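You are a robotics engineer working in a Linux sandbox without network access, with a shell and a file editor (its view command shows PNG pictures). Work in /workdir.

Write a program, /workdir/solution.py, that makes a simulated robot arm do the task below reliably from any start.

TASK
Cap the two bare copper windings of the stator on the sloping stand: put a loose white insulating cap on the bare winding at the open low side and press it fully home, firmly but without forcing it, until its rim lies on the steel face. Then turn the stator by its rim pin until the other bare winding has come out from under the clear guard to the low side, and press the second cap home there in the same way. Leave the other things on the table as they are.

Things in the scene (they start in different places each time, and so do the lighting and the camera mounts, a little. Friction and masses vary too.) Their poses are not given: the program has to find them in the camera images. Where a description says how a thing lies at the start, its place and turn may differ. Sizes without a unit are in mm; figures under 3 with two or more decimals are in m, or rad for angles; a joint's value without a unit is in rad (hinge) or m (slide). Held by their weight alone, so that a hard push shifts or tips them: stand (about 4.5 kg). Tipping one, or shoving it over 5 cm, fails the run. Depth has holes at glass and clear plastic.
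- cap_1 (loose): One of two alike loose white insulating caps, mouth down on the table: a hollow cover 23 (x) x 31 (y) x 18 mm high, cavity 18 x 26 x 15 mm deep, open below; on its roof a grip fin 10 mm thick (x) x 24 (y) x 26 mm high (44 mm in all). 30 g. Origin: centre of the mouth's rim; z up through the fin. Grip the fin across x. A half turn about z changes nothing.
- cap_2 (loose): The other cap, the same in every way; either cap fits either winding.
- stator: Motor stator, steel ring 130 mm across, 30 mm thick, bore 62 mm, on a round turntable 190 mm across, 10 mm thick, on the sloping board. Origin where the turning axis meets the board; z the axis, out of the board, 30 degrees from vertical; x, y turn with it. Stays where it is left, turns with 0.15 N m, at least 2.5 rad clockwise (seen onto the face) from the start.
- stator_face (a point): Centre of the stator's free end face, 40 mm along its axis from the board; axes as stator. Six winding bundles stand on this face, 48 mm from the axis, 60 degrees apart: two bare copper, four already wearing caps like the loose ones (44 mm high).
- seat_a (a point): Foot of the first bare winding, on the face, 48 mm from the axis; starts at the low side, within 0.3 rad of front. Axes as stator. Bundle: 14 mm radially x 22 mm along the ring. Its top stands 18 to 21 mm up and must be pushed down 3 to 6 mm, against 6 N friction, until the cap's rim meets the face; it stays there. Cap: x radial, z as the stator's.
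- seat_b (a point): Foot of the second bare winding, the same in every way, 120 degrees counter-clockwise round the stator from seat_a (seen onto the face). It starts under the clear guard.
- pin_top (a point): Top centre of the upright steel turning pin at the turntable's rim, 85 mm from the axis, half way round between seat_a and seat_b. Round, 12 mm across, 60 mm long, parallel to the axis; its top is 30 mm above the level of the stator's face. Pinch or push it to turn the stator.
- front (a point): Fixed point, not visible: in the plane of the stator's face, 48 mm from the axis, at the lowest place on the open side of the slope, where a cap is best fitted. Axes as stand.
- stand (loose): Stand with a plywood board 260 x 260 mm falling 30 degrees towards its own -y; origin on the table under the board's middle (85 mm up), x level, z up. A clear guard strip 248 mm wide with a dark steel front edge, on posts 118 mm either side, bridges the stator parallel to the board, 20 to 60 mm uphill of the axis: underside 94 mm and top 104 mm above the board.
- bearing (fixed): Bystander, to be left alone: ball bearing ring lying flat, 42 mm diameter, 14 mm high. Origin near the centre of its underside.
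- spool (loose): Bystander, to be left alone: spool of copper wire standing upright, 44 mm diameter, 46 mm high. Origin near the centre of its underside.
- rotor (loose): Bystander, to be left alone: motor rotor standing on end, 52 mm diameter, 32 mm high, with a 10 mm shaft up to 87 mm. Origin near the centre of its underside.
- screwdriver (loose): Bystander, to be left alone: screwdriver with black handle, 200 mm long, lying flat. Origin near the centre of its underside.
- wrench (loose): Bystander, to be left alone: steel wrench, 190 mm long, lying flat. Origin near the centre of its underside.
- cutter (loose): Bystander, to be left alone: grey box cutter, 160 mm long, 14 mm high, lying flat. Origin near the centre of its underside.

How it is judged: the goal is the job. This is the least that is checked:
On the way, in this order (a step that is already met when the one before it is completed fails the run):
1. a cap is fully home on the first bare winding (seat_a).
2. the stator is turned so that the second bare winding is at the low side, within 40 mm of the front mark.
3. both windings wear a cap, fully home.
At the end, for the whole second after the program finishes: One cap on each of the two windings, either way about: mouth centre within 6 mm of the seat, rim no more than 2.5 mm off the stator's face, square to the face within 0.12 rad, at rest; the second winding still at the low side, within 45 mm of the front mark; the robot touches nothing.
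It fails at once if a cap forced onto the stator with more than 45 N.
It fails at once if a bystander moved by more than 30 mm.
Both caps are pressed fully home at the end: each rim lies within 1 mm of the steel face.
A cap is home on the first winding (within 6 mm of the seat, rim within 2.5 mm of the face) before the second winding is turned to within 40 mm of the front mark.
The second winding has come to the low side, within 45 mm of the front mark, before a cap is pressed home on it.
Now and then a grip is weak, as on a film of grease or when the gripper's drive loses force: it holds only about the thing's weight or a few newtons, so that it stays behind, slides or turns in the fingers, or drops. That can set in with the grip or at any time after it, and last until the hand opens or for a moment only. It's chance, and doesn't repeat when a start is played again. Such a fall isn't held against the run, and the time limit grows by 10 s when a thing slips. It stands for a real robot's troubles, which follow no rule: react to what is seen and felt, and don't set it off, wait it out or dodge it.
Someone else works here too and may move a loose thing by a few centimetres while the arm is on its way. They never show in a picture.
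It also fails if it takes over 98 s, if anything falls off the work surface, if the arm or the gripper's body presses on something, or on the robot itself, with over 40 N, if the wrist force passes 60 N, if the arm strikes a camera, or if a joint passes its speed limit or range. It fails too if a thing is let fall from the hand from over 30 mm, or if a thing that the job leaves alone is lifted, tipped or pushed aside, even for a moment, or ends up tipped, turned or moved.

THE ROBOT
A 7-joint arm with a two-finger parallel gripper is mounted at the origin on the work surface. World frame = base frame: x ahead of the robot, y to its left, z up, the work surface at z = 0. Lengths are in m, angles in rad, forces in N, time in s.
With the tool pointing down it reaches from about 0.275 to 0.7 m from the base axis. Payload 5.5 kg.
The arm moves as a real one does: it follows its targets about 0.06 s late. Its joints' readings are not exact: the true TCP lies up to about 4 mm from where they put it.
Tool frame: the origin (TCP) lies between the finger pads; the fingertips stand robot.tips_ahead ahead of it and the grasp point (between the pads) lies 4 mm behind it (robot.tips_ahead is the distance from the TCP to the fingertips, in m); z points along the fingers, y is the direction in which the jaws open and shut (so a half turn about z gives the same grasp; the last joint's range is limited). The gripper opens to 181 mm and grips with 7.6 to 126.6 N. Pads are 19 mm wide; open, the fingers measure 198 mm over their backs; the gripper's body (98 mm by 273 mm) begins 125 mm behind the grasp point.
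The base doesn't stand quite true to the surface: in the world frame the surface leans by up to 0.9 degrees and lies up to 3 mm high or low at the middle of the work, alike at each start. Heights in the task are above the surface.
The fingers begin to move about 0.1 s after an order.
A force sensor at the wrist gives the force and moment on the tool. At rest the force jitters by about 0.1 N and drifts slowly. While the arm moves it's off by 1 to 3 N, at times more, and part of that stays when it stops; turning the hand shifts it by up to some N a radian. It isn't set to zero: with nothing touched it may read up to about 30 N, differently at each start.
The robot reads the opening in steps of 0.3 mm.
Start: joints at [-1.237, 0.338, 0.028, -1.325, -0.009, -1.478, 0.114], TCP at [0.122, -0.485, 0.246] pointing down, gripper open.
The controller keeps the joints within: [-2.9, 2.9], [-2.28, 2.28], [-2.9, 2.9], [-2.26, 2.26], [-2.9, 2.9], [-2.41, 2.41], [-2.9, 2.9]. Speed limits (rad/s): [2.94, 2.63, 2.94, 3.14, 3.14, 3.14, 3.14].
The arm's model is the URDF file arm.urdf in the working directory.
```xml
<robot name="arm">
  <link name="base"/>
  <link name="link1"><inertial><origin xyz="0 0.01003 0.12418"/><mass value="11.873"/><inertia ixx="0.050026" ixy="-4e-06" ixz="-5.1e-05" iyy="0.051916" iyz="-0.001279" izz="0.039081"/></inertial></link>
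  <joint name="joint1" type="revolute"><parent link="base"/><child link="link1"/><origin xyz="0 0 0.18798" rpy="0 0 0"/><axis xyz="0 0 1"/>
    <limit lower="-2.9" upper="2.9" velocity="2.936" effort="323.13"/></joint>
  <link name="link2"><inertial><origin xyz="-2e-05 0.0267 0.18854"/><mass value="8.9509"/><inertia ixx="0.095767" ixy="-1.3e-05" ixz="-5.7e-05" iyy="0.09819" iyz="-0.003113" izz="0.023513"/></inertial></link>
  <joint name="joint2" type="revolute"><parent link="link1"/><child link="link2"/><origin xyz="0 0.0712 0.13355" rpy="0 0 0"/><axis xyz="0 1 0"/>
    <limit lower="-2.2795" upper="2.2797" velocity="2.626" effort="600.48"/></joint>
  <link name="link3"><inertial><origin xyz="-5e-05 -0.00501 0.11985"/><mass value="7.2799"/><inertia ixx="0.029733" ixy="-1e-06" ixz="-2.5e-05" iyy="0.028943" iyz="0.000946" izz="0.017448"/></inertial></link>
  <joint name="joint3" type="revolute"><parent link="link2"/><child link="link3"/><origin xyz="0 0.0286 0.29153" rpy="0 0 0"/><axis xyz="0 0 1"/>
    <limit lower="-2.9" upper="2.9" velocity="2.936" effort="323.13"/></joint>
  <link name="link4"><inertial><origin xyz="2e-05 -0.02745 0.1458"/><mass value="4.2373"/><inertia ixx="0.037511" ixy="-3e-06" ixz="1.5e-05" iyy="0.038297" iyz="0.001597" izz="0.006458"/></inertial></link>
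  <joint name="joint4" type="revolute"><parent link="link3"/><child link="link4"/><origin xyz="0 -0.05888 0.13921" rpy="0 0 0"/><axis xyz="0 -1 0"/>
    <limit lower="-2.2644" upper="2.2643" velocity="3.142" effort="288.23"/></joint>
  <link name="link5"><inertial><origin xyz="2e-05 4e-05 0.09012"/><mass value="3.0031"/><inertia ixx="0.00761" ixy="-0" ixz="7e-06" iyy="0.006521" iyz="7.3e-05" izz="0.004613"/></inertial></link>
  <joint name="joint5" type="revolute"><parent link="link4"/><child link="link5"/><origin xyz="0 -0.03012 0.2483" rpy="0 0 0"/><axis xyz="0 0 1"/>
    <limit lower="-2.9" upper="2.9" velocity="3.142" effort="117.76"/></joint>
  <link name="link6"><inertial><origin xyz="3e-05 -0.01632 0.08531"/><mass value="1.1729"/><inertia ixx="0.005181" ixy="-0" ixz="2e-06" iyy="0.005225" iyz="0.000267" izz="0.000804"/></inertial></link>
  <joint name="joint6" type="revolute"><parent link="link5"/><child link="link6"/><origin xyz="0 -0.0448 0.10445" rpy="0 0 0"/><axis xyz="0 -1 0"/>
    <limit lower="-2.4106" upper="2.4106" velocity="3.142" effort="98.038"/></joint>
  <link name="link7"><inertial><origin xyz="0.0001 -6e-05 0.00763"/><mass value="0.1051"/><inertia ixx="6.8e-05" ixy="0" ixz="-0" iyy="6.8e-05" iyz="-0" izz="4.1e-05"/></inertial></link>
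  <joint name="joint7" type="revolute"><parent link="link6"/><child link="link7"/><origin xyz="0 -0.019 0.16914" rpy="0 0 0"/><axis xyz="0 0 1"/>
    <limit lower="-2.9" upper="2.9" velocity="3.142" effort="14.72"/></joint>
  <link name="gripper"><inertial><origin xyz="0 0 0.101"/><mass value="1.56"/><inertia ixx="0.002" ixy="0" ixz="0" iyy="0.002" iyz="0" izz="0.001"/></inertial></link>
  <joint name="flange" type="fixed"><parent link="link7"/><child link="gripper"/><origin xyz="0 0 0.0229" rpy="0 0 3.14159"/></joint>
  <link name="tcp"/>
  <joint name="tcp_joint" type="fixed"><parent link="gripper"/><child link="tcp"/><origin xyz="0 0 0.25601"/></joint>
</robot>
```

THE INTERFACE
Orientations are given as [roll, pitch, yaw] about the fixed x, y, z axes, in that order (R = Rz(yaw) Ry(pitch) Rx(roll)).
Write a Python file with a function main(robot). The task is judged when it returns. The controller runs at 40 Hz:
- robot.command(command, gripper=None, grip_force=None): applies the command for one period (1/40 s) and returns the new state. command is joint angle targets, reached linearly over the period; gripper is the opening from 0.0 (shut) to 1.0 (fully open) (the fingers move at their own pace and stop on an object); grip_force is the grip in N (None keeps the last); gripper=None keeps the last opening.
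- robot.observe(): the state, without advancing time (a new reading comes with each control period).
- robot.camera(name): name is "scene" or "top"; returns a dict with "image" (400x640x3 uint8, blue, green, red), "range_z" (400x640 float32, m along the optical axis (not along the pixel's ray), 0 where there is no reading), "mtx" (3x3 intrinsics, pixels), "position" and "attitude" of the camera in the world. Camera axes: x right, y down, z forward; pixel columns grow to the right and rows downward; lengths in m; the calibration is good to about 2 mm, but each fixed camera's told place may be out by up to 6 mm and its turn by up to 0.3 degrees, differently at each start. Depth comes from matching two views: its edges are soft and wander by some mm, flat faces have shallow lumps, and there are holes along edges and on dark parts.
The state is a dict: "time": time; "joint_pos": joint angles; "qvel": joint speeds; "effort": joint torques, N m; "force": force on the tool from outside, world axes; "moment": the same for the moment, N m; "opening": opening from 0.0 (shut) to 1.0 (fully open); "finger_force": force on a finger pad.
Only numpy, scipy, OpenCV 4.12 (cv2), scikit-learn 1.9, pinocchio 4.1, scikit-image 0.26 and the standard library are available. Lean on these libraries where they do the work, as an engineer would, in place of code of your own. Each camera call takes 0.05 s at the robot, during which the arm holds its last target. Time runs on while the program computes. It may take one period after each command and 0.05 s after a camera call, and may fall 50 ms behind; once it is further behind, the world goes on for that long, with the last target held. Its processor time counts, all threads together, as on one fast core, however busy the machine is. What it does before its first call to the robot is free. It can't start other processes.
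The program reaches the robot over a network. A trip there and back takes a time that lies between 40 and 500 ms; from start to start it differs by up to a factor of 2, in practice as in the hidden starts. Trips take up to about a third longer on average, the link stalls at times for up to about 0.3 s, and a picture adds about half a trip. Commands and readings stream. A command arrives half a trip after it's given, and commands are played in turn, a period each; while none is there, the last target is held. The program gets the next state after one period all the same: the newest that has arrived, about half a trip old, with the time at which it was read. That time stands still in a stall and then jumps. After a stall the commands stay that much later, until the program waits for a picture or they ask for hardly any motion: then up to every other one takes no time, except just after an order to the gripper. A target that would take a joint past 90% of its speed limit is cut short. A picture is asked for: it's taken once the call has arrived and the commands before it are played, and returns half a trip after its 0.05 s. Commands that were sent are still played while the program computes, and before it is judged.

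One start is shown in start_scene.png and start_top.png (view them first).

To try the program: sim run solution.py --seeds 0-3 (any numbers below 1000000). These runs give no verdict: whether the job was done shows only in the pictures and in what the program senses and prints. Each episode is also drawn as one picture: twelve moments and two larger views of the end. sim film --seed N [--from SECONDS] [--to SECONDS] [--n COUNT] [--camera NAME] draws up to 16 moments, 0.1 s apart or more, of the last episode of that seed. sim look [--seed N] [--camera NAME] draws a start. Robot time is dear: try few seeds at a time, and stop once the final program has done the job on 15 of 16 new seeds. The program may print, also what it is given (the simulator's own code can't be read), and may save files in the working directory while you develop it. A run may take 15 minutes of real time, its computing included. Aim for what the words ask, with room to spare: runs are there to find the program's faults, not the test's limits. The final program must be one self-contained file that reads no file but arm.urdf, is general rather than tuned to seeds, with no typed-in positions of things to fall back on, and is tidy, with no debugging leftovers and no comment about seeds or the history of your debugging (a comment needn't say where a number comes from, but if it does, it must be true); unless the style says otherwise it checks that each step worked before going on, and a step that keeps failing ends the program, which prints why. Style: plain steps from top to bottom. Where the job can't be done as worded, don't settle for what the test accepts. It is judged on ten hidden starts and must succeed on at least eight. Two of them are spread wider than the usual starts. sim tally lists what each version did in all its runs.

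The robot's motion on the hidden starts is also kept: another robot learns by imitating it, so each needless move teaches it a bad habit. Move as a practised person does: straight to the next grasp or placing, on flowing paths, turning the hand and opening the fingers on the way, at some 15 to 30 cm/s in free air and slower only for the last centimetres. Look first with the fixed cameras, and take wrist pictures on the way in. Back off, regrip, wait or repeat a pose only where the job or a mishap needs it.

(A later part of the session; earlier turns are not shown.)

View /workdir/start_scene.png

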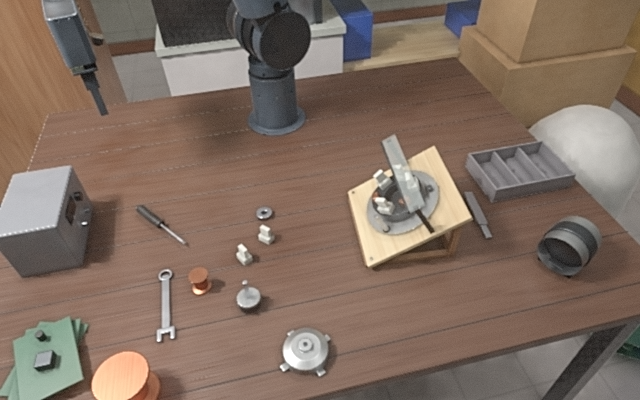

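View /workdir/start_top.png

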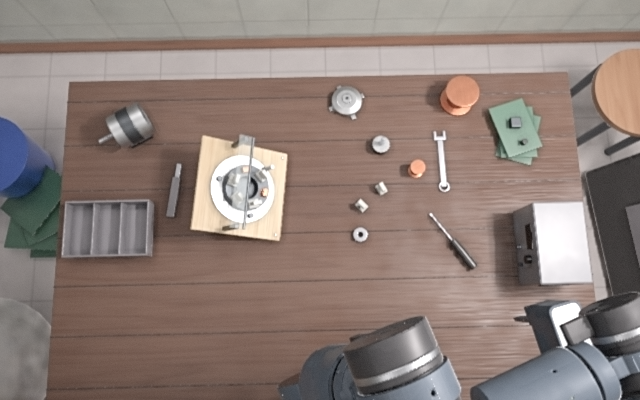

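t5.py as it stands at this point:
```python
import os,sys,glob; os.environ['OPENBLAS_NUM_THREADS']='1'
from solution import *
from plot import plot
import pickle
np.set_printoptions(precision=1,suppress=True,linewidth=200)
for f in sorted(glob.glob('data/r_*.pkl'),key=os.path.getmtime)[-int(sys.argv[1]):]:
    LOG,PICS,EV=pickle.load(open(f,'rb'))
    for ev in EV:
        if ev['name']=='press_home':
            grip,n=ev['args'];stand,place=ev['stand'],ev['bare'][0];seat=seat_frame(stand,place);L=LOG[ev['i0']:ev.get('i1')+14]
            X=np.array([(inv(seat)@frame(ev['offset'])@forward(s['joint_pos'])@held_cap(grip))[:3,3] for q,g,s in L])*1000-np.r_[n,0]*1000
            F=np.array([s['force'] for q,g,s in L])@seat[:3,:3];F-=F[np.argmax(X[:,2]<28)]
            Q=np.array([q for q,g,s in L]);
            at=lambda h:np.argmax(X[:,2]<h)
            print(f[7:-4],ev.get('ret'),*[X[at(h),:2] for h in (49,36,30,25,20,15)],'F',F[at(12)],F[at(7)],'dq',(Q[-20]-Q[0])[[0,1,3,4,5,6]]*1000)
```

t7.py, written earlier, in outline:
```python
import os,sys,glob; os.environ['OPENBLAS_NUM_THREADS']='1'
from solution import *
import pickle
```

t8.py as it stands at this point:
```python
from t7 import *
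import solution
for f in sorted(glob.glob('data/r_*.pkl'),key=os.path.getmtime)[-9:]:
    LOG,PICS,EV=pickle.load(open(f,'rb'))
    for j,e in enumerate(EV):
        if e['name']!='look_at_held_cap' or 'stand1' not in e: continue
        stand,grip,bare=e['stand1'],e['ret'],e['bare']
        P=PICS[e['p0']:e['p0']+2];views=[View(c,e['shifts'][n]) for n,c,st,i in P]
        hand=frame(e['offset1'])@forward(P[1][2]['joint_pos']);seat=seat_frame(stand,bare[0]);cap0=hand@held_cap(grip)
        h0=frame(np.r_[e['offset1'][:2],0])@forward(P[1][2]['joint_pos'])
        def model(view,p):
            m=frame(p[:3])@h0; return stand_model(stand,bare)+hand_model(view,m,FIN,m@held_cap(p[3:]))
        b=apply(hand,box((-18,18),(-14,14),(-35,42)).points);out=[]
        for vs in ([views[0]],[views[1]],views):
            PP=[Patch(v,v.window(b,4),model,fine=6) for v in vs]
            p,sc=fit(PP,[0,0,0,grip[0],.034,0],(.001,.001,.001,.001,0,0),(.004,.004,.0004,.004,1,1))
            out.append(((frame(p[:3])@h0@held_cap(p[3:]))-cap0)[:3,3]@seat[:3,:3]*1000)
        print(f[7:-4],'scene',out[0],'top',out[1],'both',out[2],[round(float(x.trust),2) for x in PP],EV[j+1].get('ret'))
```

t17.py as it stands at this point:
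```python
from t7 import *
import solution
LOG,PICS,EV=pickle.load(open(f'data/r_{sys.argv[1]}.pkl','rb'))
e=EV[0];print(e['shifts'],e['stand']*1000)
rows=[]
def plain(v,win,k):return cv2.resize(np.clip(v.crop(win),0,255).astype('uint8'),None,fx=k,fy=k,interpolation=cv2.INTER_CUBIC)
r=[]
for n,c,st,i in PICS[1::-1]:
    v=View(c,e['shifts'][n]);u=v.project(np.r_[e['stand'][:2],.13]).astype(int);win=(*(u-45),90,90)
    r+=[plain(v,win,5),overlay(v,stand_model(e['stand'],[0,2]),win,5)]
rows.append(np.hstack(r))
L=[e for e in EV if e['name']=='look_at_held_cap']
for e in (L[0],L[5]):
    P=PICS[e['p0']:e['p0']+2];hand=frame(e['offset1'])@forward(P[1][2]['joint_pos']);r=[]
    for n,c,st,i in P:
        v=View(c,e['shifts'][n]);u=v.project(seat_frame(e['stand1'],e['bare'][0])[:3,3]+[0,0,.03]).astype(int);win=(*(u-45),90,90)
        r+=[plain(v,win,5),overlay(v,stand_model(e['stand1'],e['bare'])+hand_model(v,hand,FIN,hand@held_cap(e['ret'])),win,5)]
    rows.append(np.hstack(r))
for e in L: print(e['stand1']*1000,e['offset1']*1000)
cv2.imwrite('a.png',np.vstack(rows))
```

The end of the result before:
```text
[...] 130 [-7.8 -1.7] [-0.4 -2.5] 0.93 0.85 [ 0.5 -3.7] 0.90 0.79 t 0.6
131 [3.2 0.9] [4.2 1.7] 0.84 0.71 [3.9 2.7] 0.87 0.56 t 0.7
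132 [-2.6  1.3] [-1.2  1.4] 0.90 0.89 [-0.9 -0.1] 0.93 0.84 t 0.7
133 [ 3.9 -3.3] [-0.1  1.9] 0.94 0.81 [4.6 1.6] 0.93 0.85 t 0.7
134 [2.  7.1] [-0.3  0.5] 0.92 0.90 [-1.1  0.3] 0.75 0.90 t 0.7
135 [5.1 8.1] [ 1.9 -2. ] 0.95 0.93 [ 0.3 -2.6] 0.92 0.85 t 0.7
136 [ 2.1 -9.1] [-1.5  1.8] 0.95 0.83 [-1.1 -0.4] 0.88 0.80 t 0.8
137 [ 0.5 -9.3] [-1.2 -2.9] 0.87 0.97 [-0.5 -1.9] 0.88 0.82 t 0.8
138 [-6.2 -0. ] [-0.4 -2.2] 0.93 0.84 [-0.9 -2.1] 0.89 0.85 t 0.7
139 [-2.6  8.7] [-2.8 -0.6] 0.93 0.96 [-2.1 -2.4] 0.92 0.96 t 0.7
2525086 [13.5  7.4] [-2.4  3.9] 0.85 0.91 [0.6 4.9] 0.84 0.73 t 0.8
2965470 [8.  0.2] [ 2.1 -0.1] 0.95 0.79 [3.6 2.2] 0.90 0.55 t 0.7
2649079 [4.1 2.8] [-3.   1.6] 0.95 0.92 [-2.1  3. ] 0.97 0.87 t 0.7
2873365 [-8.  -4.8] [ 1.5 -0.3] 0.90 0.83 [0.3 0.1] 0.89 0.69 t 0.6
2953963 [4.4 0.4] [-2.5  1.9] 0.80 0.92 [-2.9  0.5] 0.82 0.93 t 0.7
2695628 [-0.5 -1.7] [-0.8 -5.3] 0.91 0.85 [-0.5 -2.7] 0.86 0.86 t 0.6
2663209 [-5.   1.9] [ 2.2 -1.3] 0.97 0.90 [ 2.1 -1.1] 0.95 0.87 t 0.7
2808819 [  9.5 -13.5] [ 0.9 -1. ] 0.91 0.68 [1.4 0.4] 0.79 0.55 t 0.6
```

```bash
cd /workdir && cat solution.py hook.py > dev.py; sim run dev.py --seeds 203; python t5.py 1
cat > t21.py <<'E'
from t7 import *
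import time
rng=np.random.default_rng(0)
for f in sorted(glob.glob('data/r_*.pkl'),key=os.path.getmtime)[-8:]:
    LOG,PICS,EV=pickle.load(open(f,'rb'))
    for e in [e for e in EV if e['name']=='look_at_held_cap'][:2]:
        P=PICS[e['p0']:e['p0']+2]
        class R:
            def observe(s): return P[1][2]
            def command(s,*a): return P[1][2]
            def camera(s,n): return dict((p[0],p[1]) for p in P)[n]
        arm=Arm(R());arm.offset=e['offset'].copy();arm.shifts=e['shifts'];b=Bench.__new__(Bench);b.bare=e['bare']
        a=rng.uniform(0,7);d=rng.uniform(.01,.03);b.stand=e['stand']+(d*np.cos(a),d*np.sin(a),0,0)
        try: look_at_held_cap(arm,b,e['args'][0],False);print(f[7:14],round(d*1e3),(b.stand-e['stand1'])*1e3,(arm.offset-e['offset1'])*1e3)
        except Failed as x: print(x)
E
python t21.py
```

```text
seed 203: ran (29.46 s, 0.74 s of it while the program computed)
  peaks (forces smoothed over 0.04 s; joint_speed as a share of its limit): {'wrist_N': 28.6, 'joint_speed': 0.49}; upsets: ['cap_1 was moved 23 mm at 2.6 s']
  printed:
    Both windings are capped.
    key 2808819
seed 203 drawn, picture: /workdir/pics/film_101_203.png
1 run
2808819 True [-0.1  0.1] [-0.2 -0.2] [-0.1  0.1] [-0.  0.] [-0.  0.] [-0.  0.] F [0.5 0.1 0.3] [ 0.5 -0.2  0.2] dq [  46.2   51.3  -53.9   24.7  114.1 -126.7]
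2808819 True [0.3 0.6] [-0.5  0. ] [ 0.1 -0.4] [-0.2  0.8] [ 0.  -0.1] [ 0. -0.] F [-0.1  0.  -0.8] [-0.3  0.4  0.1] dq [  47.    52.2  -55.1   26.5  115.  -226.4]
2525086 15 [ 0.7  0.   2.9 -2.7] [0.1 0.  0. ]
2525086 10 [ 9.2  2.3  0.  10. ] [ 0.2  0.1 -0.1]
2965470 28 [ 0.  -0.1  2.5 -1.5] [-0. -0.  0.]
2965470 25 [-0.2  0.   1.6 -3.1] [ 0. -0. -0.]
2649079 29 [ 0.2  0.1 -1.9  1. ] [ 0.2 -0.   0.1]
2649079 10 [ 0.9 -0.2  0.   9.4] [0.1 0.  0.1]
2873365 11 [ 0.3 -0.1  0.  -3.8] [ 0. -0. -0.]
2873365 14 [ 0.  -0.5  0.   8.1] [0. 0. 0.]
2953963 21 [ -0.1   0.  -10.5  12.2] [-0.1  0.  -0.1]
2953963 18 [ 0.2  0.   0.7 -3.9] [-0.1  0.  -0. ]
2695628 12 [ 7.5 -0.5  0.  62.5] [-0.1  0.1 -0. ]
2695628 23 [-0.3 -0.1  8.8 -8.1] [ 0.  -0.   0.1]
2663209 18 [ 0.1 -0.   2.6 -1. ] [-0.2 -0.1 -0. ]
2663209 30 [ 0.  -0.   2.4 -1.6] [ 0. -0. -0.]
2808819 23 [ 0.5 -0.2 -1.2  2.2] [-0.1  0.  -0. ]
2808819 18 [ 0.3 -0.2 -1.8 -1.4] [-0. -0.  0.]
```

```bash
cd /workdir && sim run solution.py --seeds 206-211
```

```text
seed 206: ran (33.27 s, 0.87 s of it while the program computed)
  peaks (forces smoothed over 0.04 s; joint_speed as a share of its limit): {'wrist_N': 28.29, 'joint_speed': 0.5}; upsets: ['cap_1 was moved 22 mm at 2.7 s']
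  printed:
    The cap slipped out of the fingers.
    Both windings are capped.
seed 207: ran (28.49 s, 0.76 s of it while the program computed)
  peaks (forces smoothed over 0.04 s; joint_speed as a share of its limit): {'wrist_N': 30.48, 'joint_speed': 0.5}; upsets: ['cap_1 was moved 16 mm at 2.0 s']
  printed:
    Both windings are capped.
seed 208: ran (38.07 s, 1.3 s of it while the program computed)
  peaks (forces smoothed over 0.04 s; joint_speed as a share of its limit): {'wrist_N': 29.25, 'joint_speed': 0.49}
  printed:
    The cap caught on the winding; trying again.
    The cap caught on the winding; trying again.
    Both windings are capped.
seed 209: ran (28.99 s, 0.95 s of it while the program computed)
  peaks (forces smoothed over 0.04 s; joint_speed as a share of its limit): {'wrist_N': 30.13, 'joint_speed': 0.48}
  printed:
    Both windings are capped.
seed 210: ran (28.76 s, 0.68 s of it while the program computed)
  peaks (forces smoothed over 0.04 s; joint_speed as a share of its limit): {'wrist_N': 26.89, 'joint_speed': 0.47}; upsets: ['cap_1 was moved 23 mm at 2.3 s']
  printed:
    Both windings are capped.
seed 211: ran (37.54 s, 1.27 s of it while the program computed)
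  peaks (forces smoothed over 0.04 s; joint_speed as a share of its limit): {'wrist_N': 32.39, 'joint_speed': 0.53}; upsets: ['cap_1 was moved 22 mm at 3.8 s']
  printed:
    The cap was not where it had been seen.
    Both windings are capped.
seed 206 drawn, picture: /workdir/pics/film_107_206.png
seed 207 drawn, picture: /workdir/pics/film_107_207.png
seed 208 drawn, picture: /workdir/pics/film_107_208.png
seed 209 drawn, picture: /workdir/pics/film_107_209.png
seed 210 drawn, picture: /workdir/pics/film_107_210.png
seed 211 drawn, picture: /workdir/pics/film_107_211.png
6 run
```

```bash
cd /workdir && sim film --seed 211 --from 3 --to 8 --n 12 --camera scene; cat solution.py hook.py > dev.py; sim run dev.py --seeds 208,211
```

View /workdir/pics/film_107_211.png

```text
picture: /workdir/pics/part_3_211.png
seed 208: ran (38.18 s, 1.33 s of it while the program computed)
  peaks (forces smoothed over 0.04 s; joint_speed as a share of its limit): {'wrist_N': 28.84, 'joint_speed': 0.49}
  printed:
    The cap caught on the winding; trying again.
    The cap caught on the winding; trying again.
    Both windings are capped.
    key 2787925
seed 211: ran (35.72 s, 1.22 s of it while the program computed)
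  peaks (forces smoothed over 0.04 s; joint_speed as a share of its limit): {'wrist_N': 33.19, 'joint_speed': 0.53}; upsets: ['cap_1 was moved 22 mm at 3.8 s']
  printed:
    The cap was not where it had been seen.
    Both windings are capped.
    key 2783867
seed 208 drawn, picture: /workdir/pics/film_109_208.png
seed 211 drawn, picture: /workdir/pics/film_109_211.png
2 run
```

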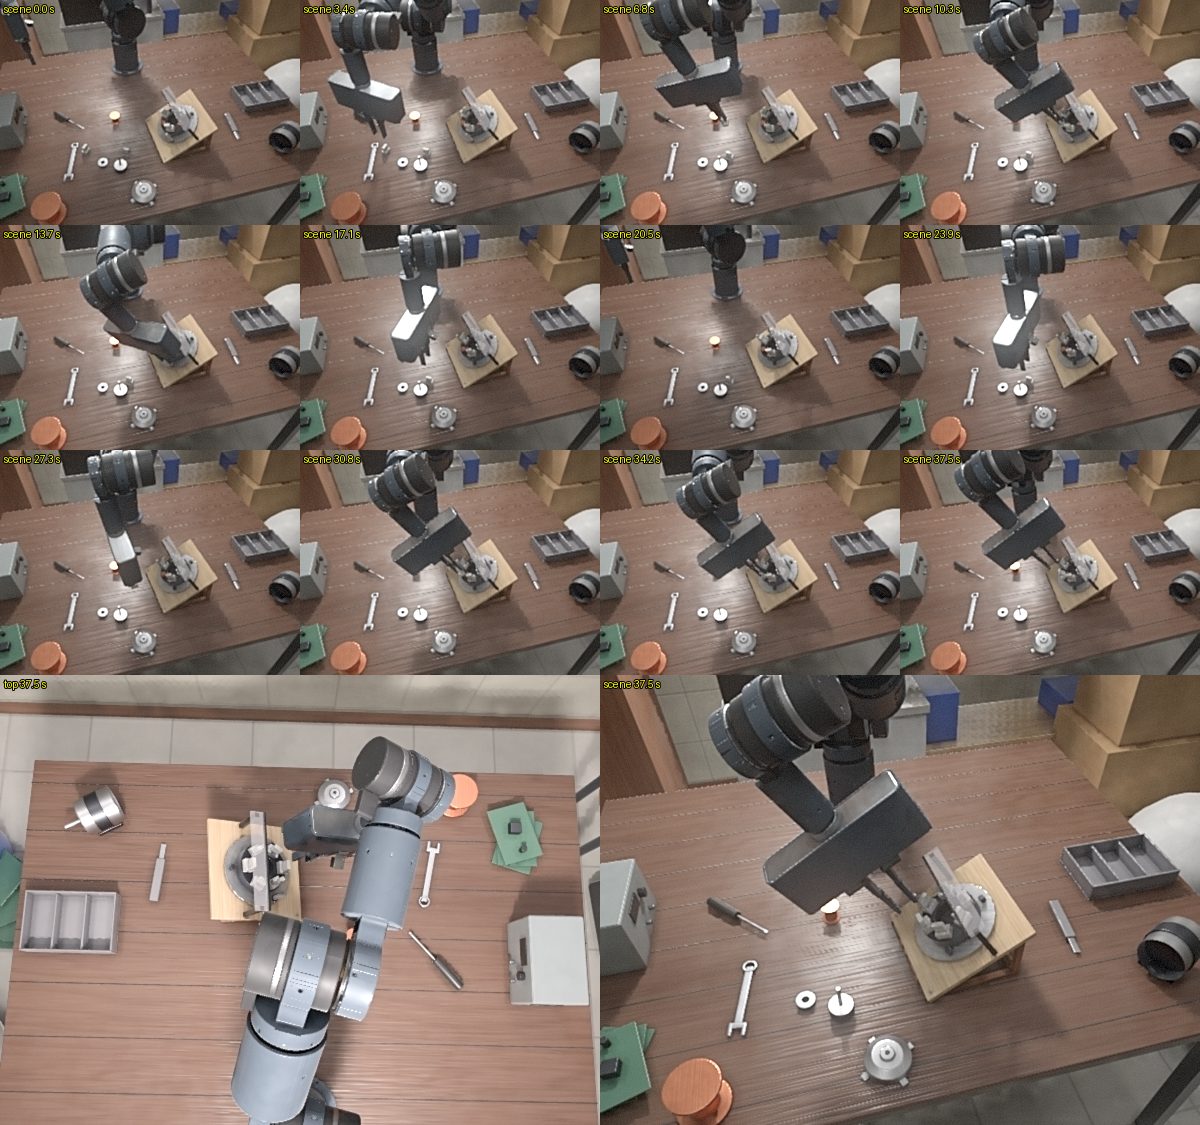

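```bash
cd /workdir && sed -i 's/for e in (L\[0\],L\[5\])/for e in (L[0],L[-1])/' t17.py && python t17.py 2787925; python t5.py 2; python t8.py | tail -6
cat > t22.py <<'E'
from t7 import *
LOG,PICS,EV=pickle.load(open('data/r_2783867.pkl','rb'))
print([(e['name'],round(e['t0'],1),e['p0']) for e in EV]);print([p[2]['time'] for p in PICS])
e=[e for e in EV if e['name']=='pick_up'];sh=e[0]['shifts'];cap=e[1]['caps'][0];print((e[2]['caps'][0]-cap)[:2,3]*1e3)
b=View(PICS[1][1],sh['scene']);n=View(PICS[e[1]['p0']][1],sh['scene'])
w=b.window(apply(cap,CAP_POINTS),3);mask=cv2.dilate(np.uint8(draw(b,cap_model(cap),w,1)>0),np.ones((5,5)))
L=cv2.matchTemplate(n.crop(w,25),b.crop(w),cv2.TM_CCOEFF_NORMED,mask=mask);print(L.max(),np.unravel_index(L.argmax(),L.shape))
cv2.imwrite('b.png',cv2.resize(np.hstack([b.crop(w,25),n.crop(w,25),np.dstack([np.pad(L,((0,w[3]-1),(0,0)))*255]*3)]),None,fx=7,fy=7,interpolation=cv2.INTER_CUBIC))
E
python t22.py
```

View /workdir/a.png

View /workdir/b.png

```text
{'top': array([0., 0.]), 'scene': array([-0., -0.])} [498.1 294.5  27.8 167.4]
[498.4 294.5  27.8 164.1] [-2.7  0.8 -0.1]
[498.5 294.5  27.8 163.2] [-1.1  1.8  0.4]
[  498.3   294.4    27.8 -2080. ] [-3.8  0.5 -0.2]
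[  498.3   294.4    27.8 -2114.1] [-1.7  1.5  0.2]
2783867 True [1.2 2.3] [-0.3 -0.2] [-0.1  0. ] [0. 0.] [-0.  0.] [-0.1  0.1] F [ 0.1 -0.3  0.5] [ 0.  -0.1  0.5] dq [  35.9    0.1 -134.4    4.1  131.5  -35.4]
2783867 True [ 2.5 -0.4] [-0.1 -0.3] [-0.   0.1] [0. 0.] [-0.  0.] [-0.1  0. ] F [0.3 0.2 0.2] [-0.1  0.4 -0.2] dq [  35.1   -2.5 -137.6    9.   137.2  -34.1]
2787925 False [-0.7  1.4] [ 0.  -0.2] [0.  0.1] [0.  0.1] [0. 0.] [0.1 0.1] F [0.4 0.5 0.3] [0.4 0.5 0.3] dq [  30.2   27.6  -43.7   13.5   74.3 -408.7]
2787925 True [0.8 6. ] [1.3 1.8] [0.3 0.3] [0. 0.] [0. 0.] [ 0. -0.] F [-0.7 -0.6 -0. ] [-1.3 -0.1  0.2] dq [  47.2   45.5  -65.1   22.7  114.1 -418.8]
2787925 False [-1.8 -0.8] [-0.4  1.1] [0. 0.] [0. 0.] [-0.  0.] [0.  0.1] F [-0.6  2.5 17.5] [ 0.7 -0.4  0.7] dq [  34.3   32.   -48.1   14.7   88.2 -277.8]
2787925 True [-0.7  6.8] [1.1 1.8] [0.2 0.3] [0. 0.] [0. 0.] [ 0. -0.] F [ 0.3  0.1 -0.3] [-0.3 -0.1  0.2] dq [  47.7   46.2  -65.    22.2  111.4 -235.5]
2783867 scene [0.1 0.1 0.1] top [-0.1 -0.2 -0. ] both [-0.  -0.1  0. ] [0.89, 0.86] True
2783867 scene [-0.  -1.1 -0.1] top [0.3 0.8 0.1] both [-0.1 -0.1  0.1] [0.86, 0.89] True
2787925 scene [ 0.1 -0.4  0.1] top [-0.3  1.8 -0.3] both [-0.1  0.1  0. ] [0.87, 0.78] False
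2787925 scene [-0.4 -2.3 -0.4] top [ 0.5  0.5 -0.3] both [ 0.  -0.1 -0. ] [0.82, 0.76] True
2787925 scene [ 0.1 -0.1  0.3] top [-1.1  0.5 -0.1] both [-0.  -0.1  0.1] [0.87, 0.81] False
2787925 scene [-0.  -0.9 -0.2] top [-0.   0.1 -0.2] both [-0.  -0.2  0. ] [0.85, 0.87] True
[('pick_up', 0.3, 2), ('look_at_held_cap', 7.8, 3), ('press_home', 8.2, 5), ('turn_stator', 11.8, 5), ('pick_up', 15.6, 5), ('look_for_caps', 17.5, 6), ('pick_up', 20.8, 8), ('look_at_held_cap', 29.0, 9), ('press_home', 29.5, 11)]
[0.1333, 0.3083, 3.55, 8.0333, 8.2083, 17.4917, 20.6, 20.775, 24.2833, 29.325, 29.5083, 34.1917, 34.375]
[20.7  9. ]
0.6500153 (np.int64(31), np.int64(30))
[ WARN:0@0.508] global loadsave.cpp:1063 imwrite_ Unsupported depth image for selected encoder is fallbacked to CV_8U.
```

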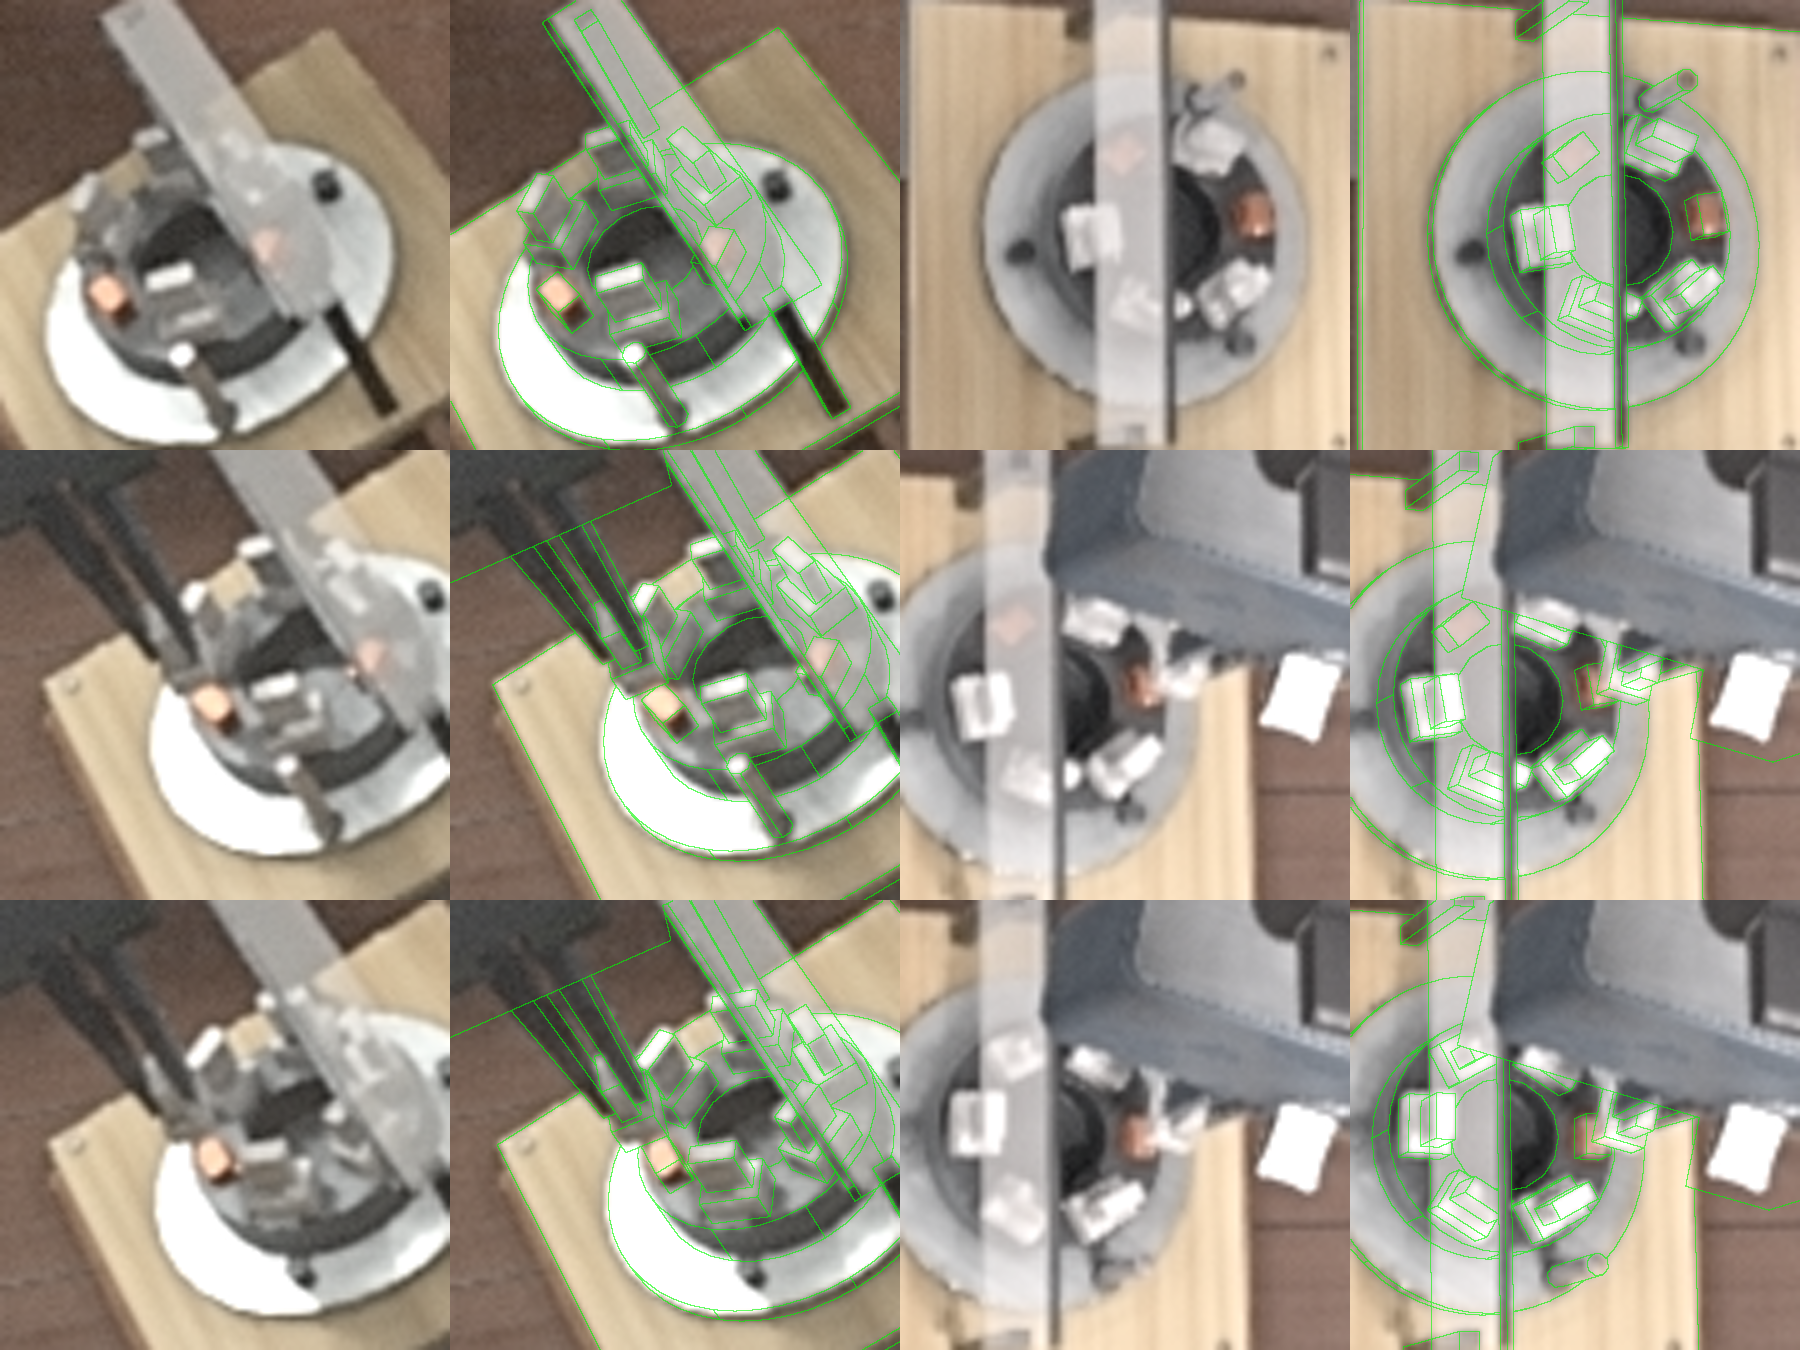

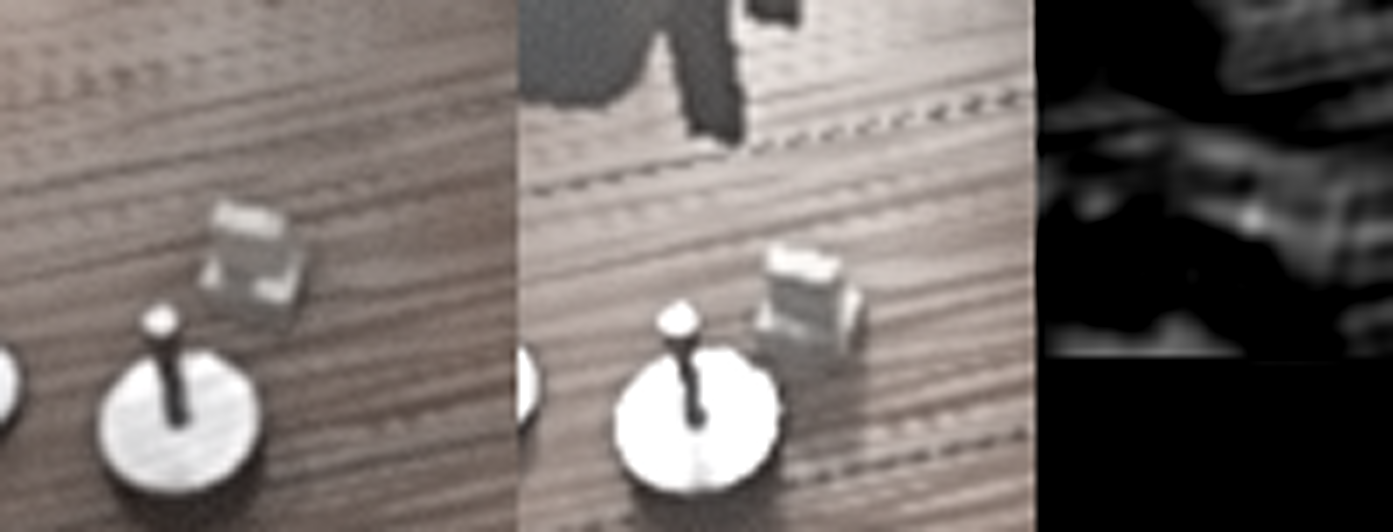

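```bash
cd /workdir && sim run solution.py --seeds 212-216
```

```text
seed 212: ran (33.9 s, 1.5 s of it while the program computed)
  peaks (forces smoothed over 0.04 s; joint_speed as a share of its limit): {'wrist_N': 30.15, 'joint_speed': 0.52}
  printed:
    The cap caught on the winding; trying again.
    The cap caught on the winding; trying again.
    Both windings are capped.
seed 213: ran (28.67 s, 0.75 s of it while the program computed)
  peaks (forces smoothed over 0.04 s; joint_speed as a share of its limit): {'wrist_N': 25.59, 'joint_speed': 0.49}
  printed:
    Both windings are capped.
seed 214: ran (29.47 s, 1.76 s of it while the program computed)
  peaks (forces smoothed over 0.04 s; joint_speed as a share of its limit): {'wrist_N': 28.88, 'joint_speed': 0.46}; upsets: ['cap_1 was moved 24 mm at 2.5 s']
  printed:
    Both windings are capped.
seed 215: stopped at 18.37 s: the force at the wrist passed 60 N (18.37 s, 0.47 s of it while the program computed)
  peaks (forces smoothed over 0.04 s; joint_speed as a share of its limit): {'wrist_N': 79.85, 'joint_speed': 0.42}; upsets: ['cap_1 was moved 25 mm at 2.6 s']
seed 216: ran (28.9 s, 0.85 s of it while the program computed)
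  peaks (forces smoothed over 0.04 s; joint_speed as a share of its limit): {'wrist_N': 27.22, 'joint_speed': 0.49}; upsets: ['cap_1 was moved 17 mm at 2.7 s']
  printed:
    Both windings are capped.
seed 212 drawn, picture: /workdir/pics/film_114_212.png
seed 213 drawn, picture: /workdir/pics/film_114_213.png
seed 214 drawn, picture: /workdir/pics/film_114_214.png
seed 215 drawn, picture: /workdir/pics/film_114_215.png
seed 216 drawn, picture: /workdir/pics/film_114_216.png
5 run
```

```bash
cd /workdir && sim film --seed 215 --from 15.5 --to 18.4 --n 8 --camera scene; sim run dev.py --seeds 212,215
```

View /workdir/pics/film_114_215.png

```text
picture: /workdir/pics/part_4_215.png
seed 212: ran (32.07 s, 0.99 s of it while the program computed)
  peaks (forces smoothed over 0.04 s; joint_speed as a share of its limit): {'wrist_N': 29.71, 'joint_speed': 0.56}
  printed:
    The cap caught on the winding; trying again.
    Both windings are capped.
    key 2709990
seed 215: stopped at 18.63 s: the force at the wrist passed 60 N (18.63 s, 0.63 s of it while the program computed)
  peaks (forces smoothed over 0.04 s; joint_speed as a share of its limit): {'wrist_N': 70.56, 'joint_speed': 0.54}; upsets: ['cap_1 was moved 25 mm at 2.7 s']
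  printed:
    key 2925658
seed 212 drawn, picture: /workdir/pics/film_116_212.png
seed 215 drawn, picture: /workdir/pics/film_116_215.png
2 run
```

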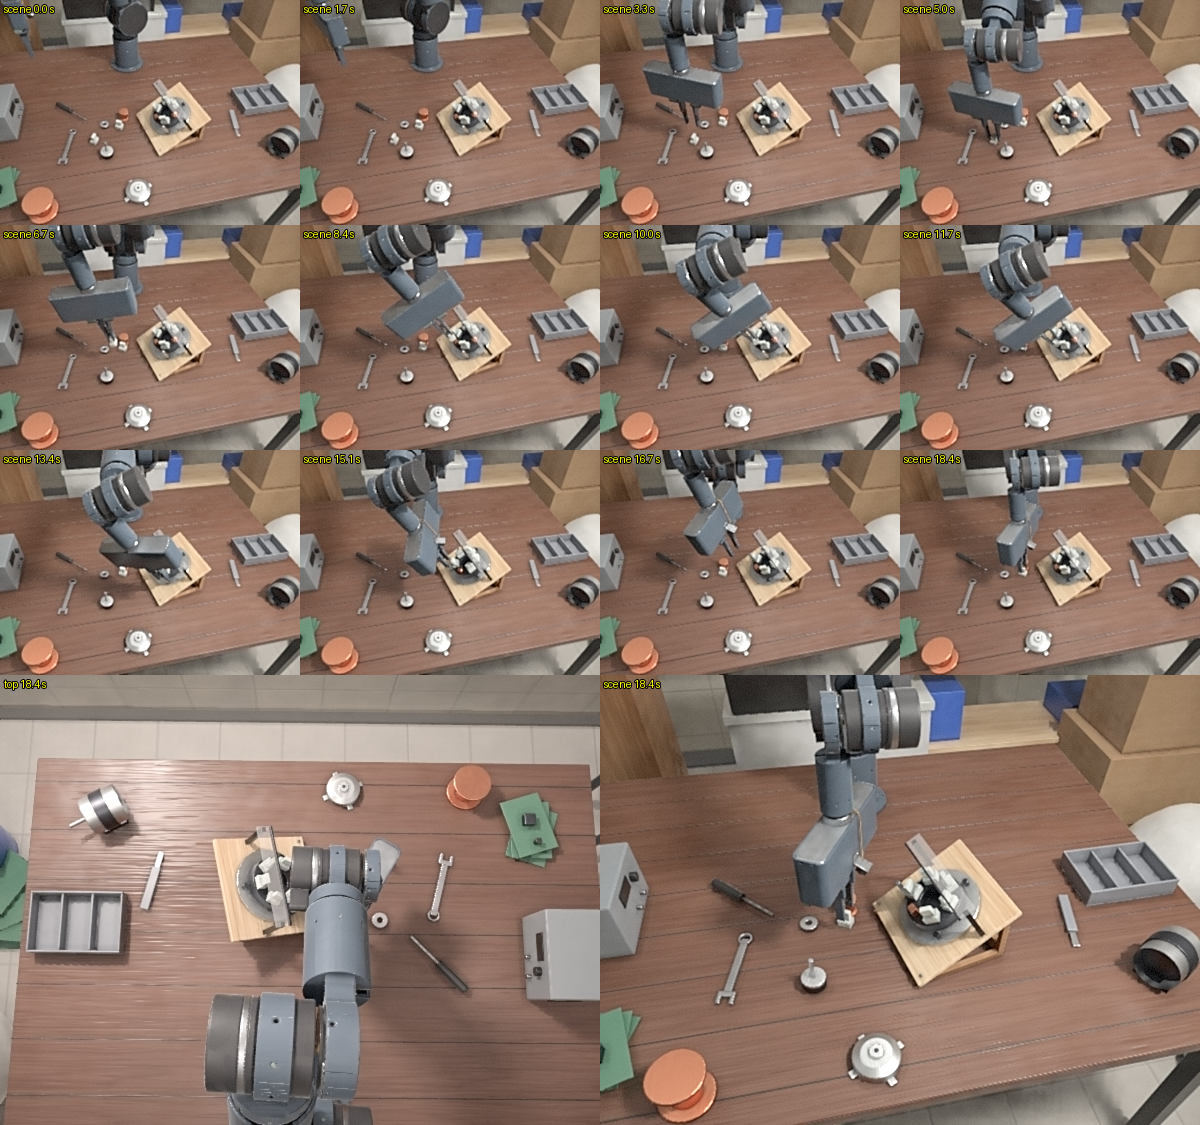

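```bash
cd /workdir && cat > t23.py <<'E'
from t7 import *
LOG,PICS,EV=pickle.load(open('data/r_2925658.pkl','rb'))
e=[e for e in EV if e['name']=='pick_up'][-1];sh=e['shifts'];cap=e['caps'][0]
b=View(PICS[1][1],sh['scene']);top=View(PICS[0][1],sh['top']);n=View(PICS[e['p0']][1],sh['scene']);st=PICS[e['p0']][2]
hand=frame(e['offset'])@forward(st['joint_pos']);off=find_fingers(n,hand,st['opening']*.181);hand=frame((*off,0))@hand;print(off*1e3,e['offset']*1e3)
H=hand_model(n,hand,st['opening']*.181);c2=follow_cap(b,n,cap,H);print(cap[:3,3]*1e3,c2[:3,3]*1e3,cap[:2,0],c2[:2,0])
for q,g,s in LOG[-8:]: print((frame(e['offset']+(*off,0))@forward(s['joint_pos']))[:3,3]*1e3,s['force'],s['moment'])
last=frame(e['offset']+(*off,0))@forward(LOG[-1][2]['joint_pos'])
def w(v): return (*(v.project(cap[:3,3]+[0,0,.04]).astype(int)-35),70,70)
F=hand_model(n,last,.04)[0][:2]
cv2.imwrite('a.png',np.vstack([np.hstack([overlay(b,[],w(b),8),overlay(n,[],w(n),8),overlay(top,[],w(top),8)]),np.hstack([overlay(b,cap_model(cap),w(b),8),overlay(n,cap_model(c2)+H,w(n),8),overlay(top,cap_model(c2)+[F],w(top),8)])]))
E
python t23.py; python t8.py | tail -5; python t5.py 2
```

View /workdir/a.png

```text
[-1.9  1.2] [-0.2  4.3 -0.2]
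[ 522.7 -104.8    0. ] [507.  -85.5  -0. ] [-0.9  0.5] [-0.9  0.5]
[508.3 -84.9  83.5] [-0.8 -1.   2.6] [0.1 0.1 0. ]
[508.4 -84.8  80.2] [-0.5 -0.6  2.6] [0.1 0.  0. ]
[508.6 -84.8  75.6] [ 0.4 -2.1  1.5] [0. 0. 0.]
[508.6 -84.7  73.2] [ 0.3 -2.2  1.9] [ 0. -0.  0.]
[508.5 -84.6  68.5] [-0.2 -1.4  2.4] [ 0. -0.  0.]
[508.5 -84.6  67.3] [ 0.4 -2.2  1.8] [ 0. -0.  0.]
[508.1 -84.5  61.9] [ 0.2 -1.8  2. ] [0. 0. 0.]
[508.  -84.5  59.8] [-0.2 -1.3  1.7] [0. 0. 0.]
2787925 scene [-0.  -0.9 -0.2] top [-0.   0.1 -0.2] both [-0.  -0.2  0. ] [0.85, 0.87] True
2925658 scene [-0.2  0.7  0.1] top [-0.2  1.   0.1] both [-0.   0.6  0. ] [0.51, 0.68] True
2709990 scene [0.  1.7 0. ] top [-0.  -0.7  0.2] both [-0.   0.1 -0.1] [0.77, 0.96] True
2709990 scene [ 0.5 -4.9  8.8] top [-2.7 -4.4  7.6] both [ 0.3 -5.1  9.2] [0.49, 0.76] False
2709990 scene [ -1.  -16.8  20.4] top [ -2.  -14.   19.9] both [ -1.4 -15.4  20.6] [0.49, 0.56] True
2925658 True [ 1.1 -0.2] [-0.3 -0.3] [-0.1  0.1] [ 0. -0.] [ 0.1 -0. ] [-0.1  0.1] F [-0.6  0.4 -0.6] [-0.1  0.5 -0.2] dq [  32.7   -8.1 -145.1    3.4  138.6  -36. ]
2709990 True [0.3 2. ] [ 0.  -0.3] [-0.  0.] [0. 0.] [0. 0.] [0. 0.] F [ 0.5  0.3 -0.1] [ 0.1  0.8 -0.2] dq [ 42.1  24.2 -94.5  17.1 120.3 -21.7]
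2709990 False [2.2 2. ] [-2.7  1.4] [-1.6  1.7] [-0.8  0.2] [-0.8  0.7] [-0.1  0.3] F [-2.4 -1.1  7.7] [-0.5 -1.5  0.8] dq [ 60.1 131.  134.5 -34.1 -90.8 -94.6]
2709990 True [ 2.6 12.7] [-0.6  5.8] [1.4 2.8] [-0.2  0. ] [-0.1  0. ] [-0.1  0.1] F [-0.2  1.2  0.2] [-0.   0.7  0.2] dq [  99.5  246.8  310.5  -50.1 -227.9  -48. ]
```

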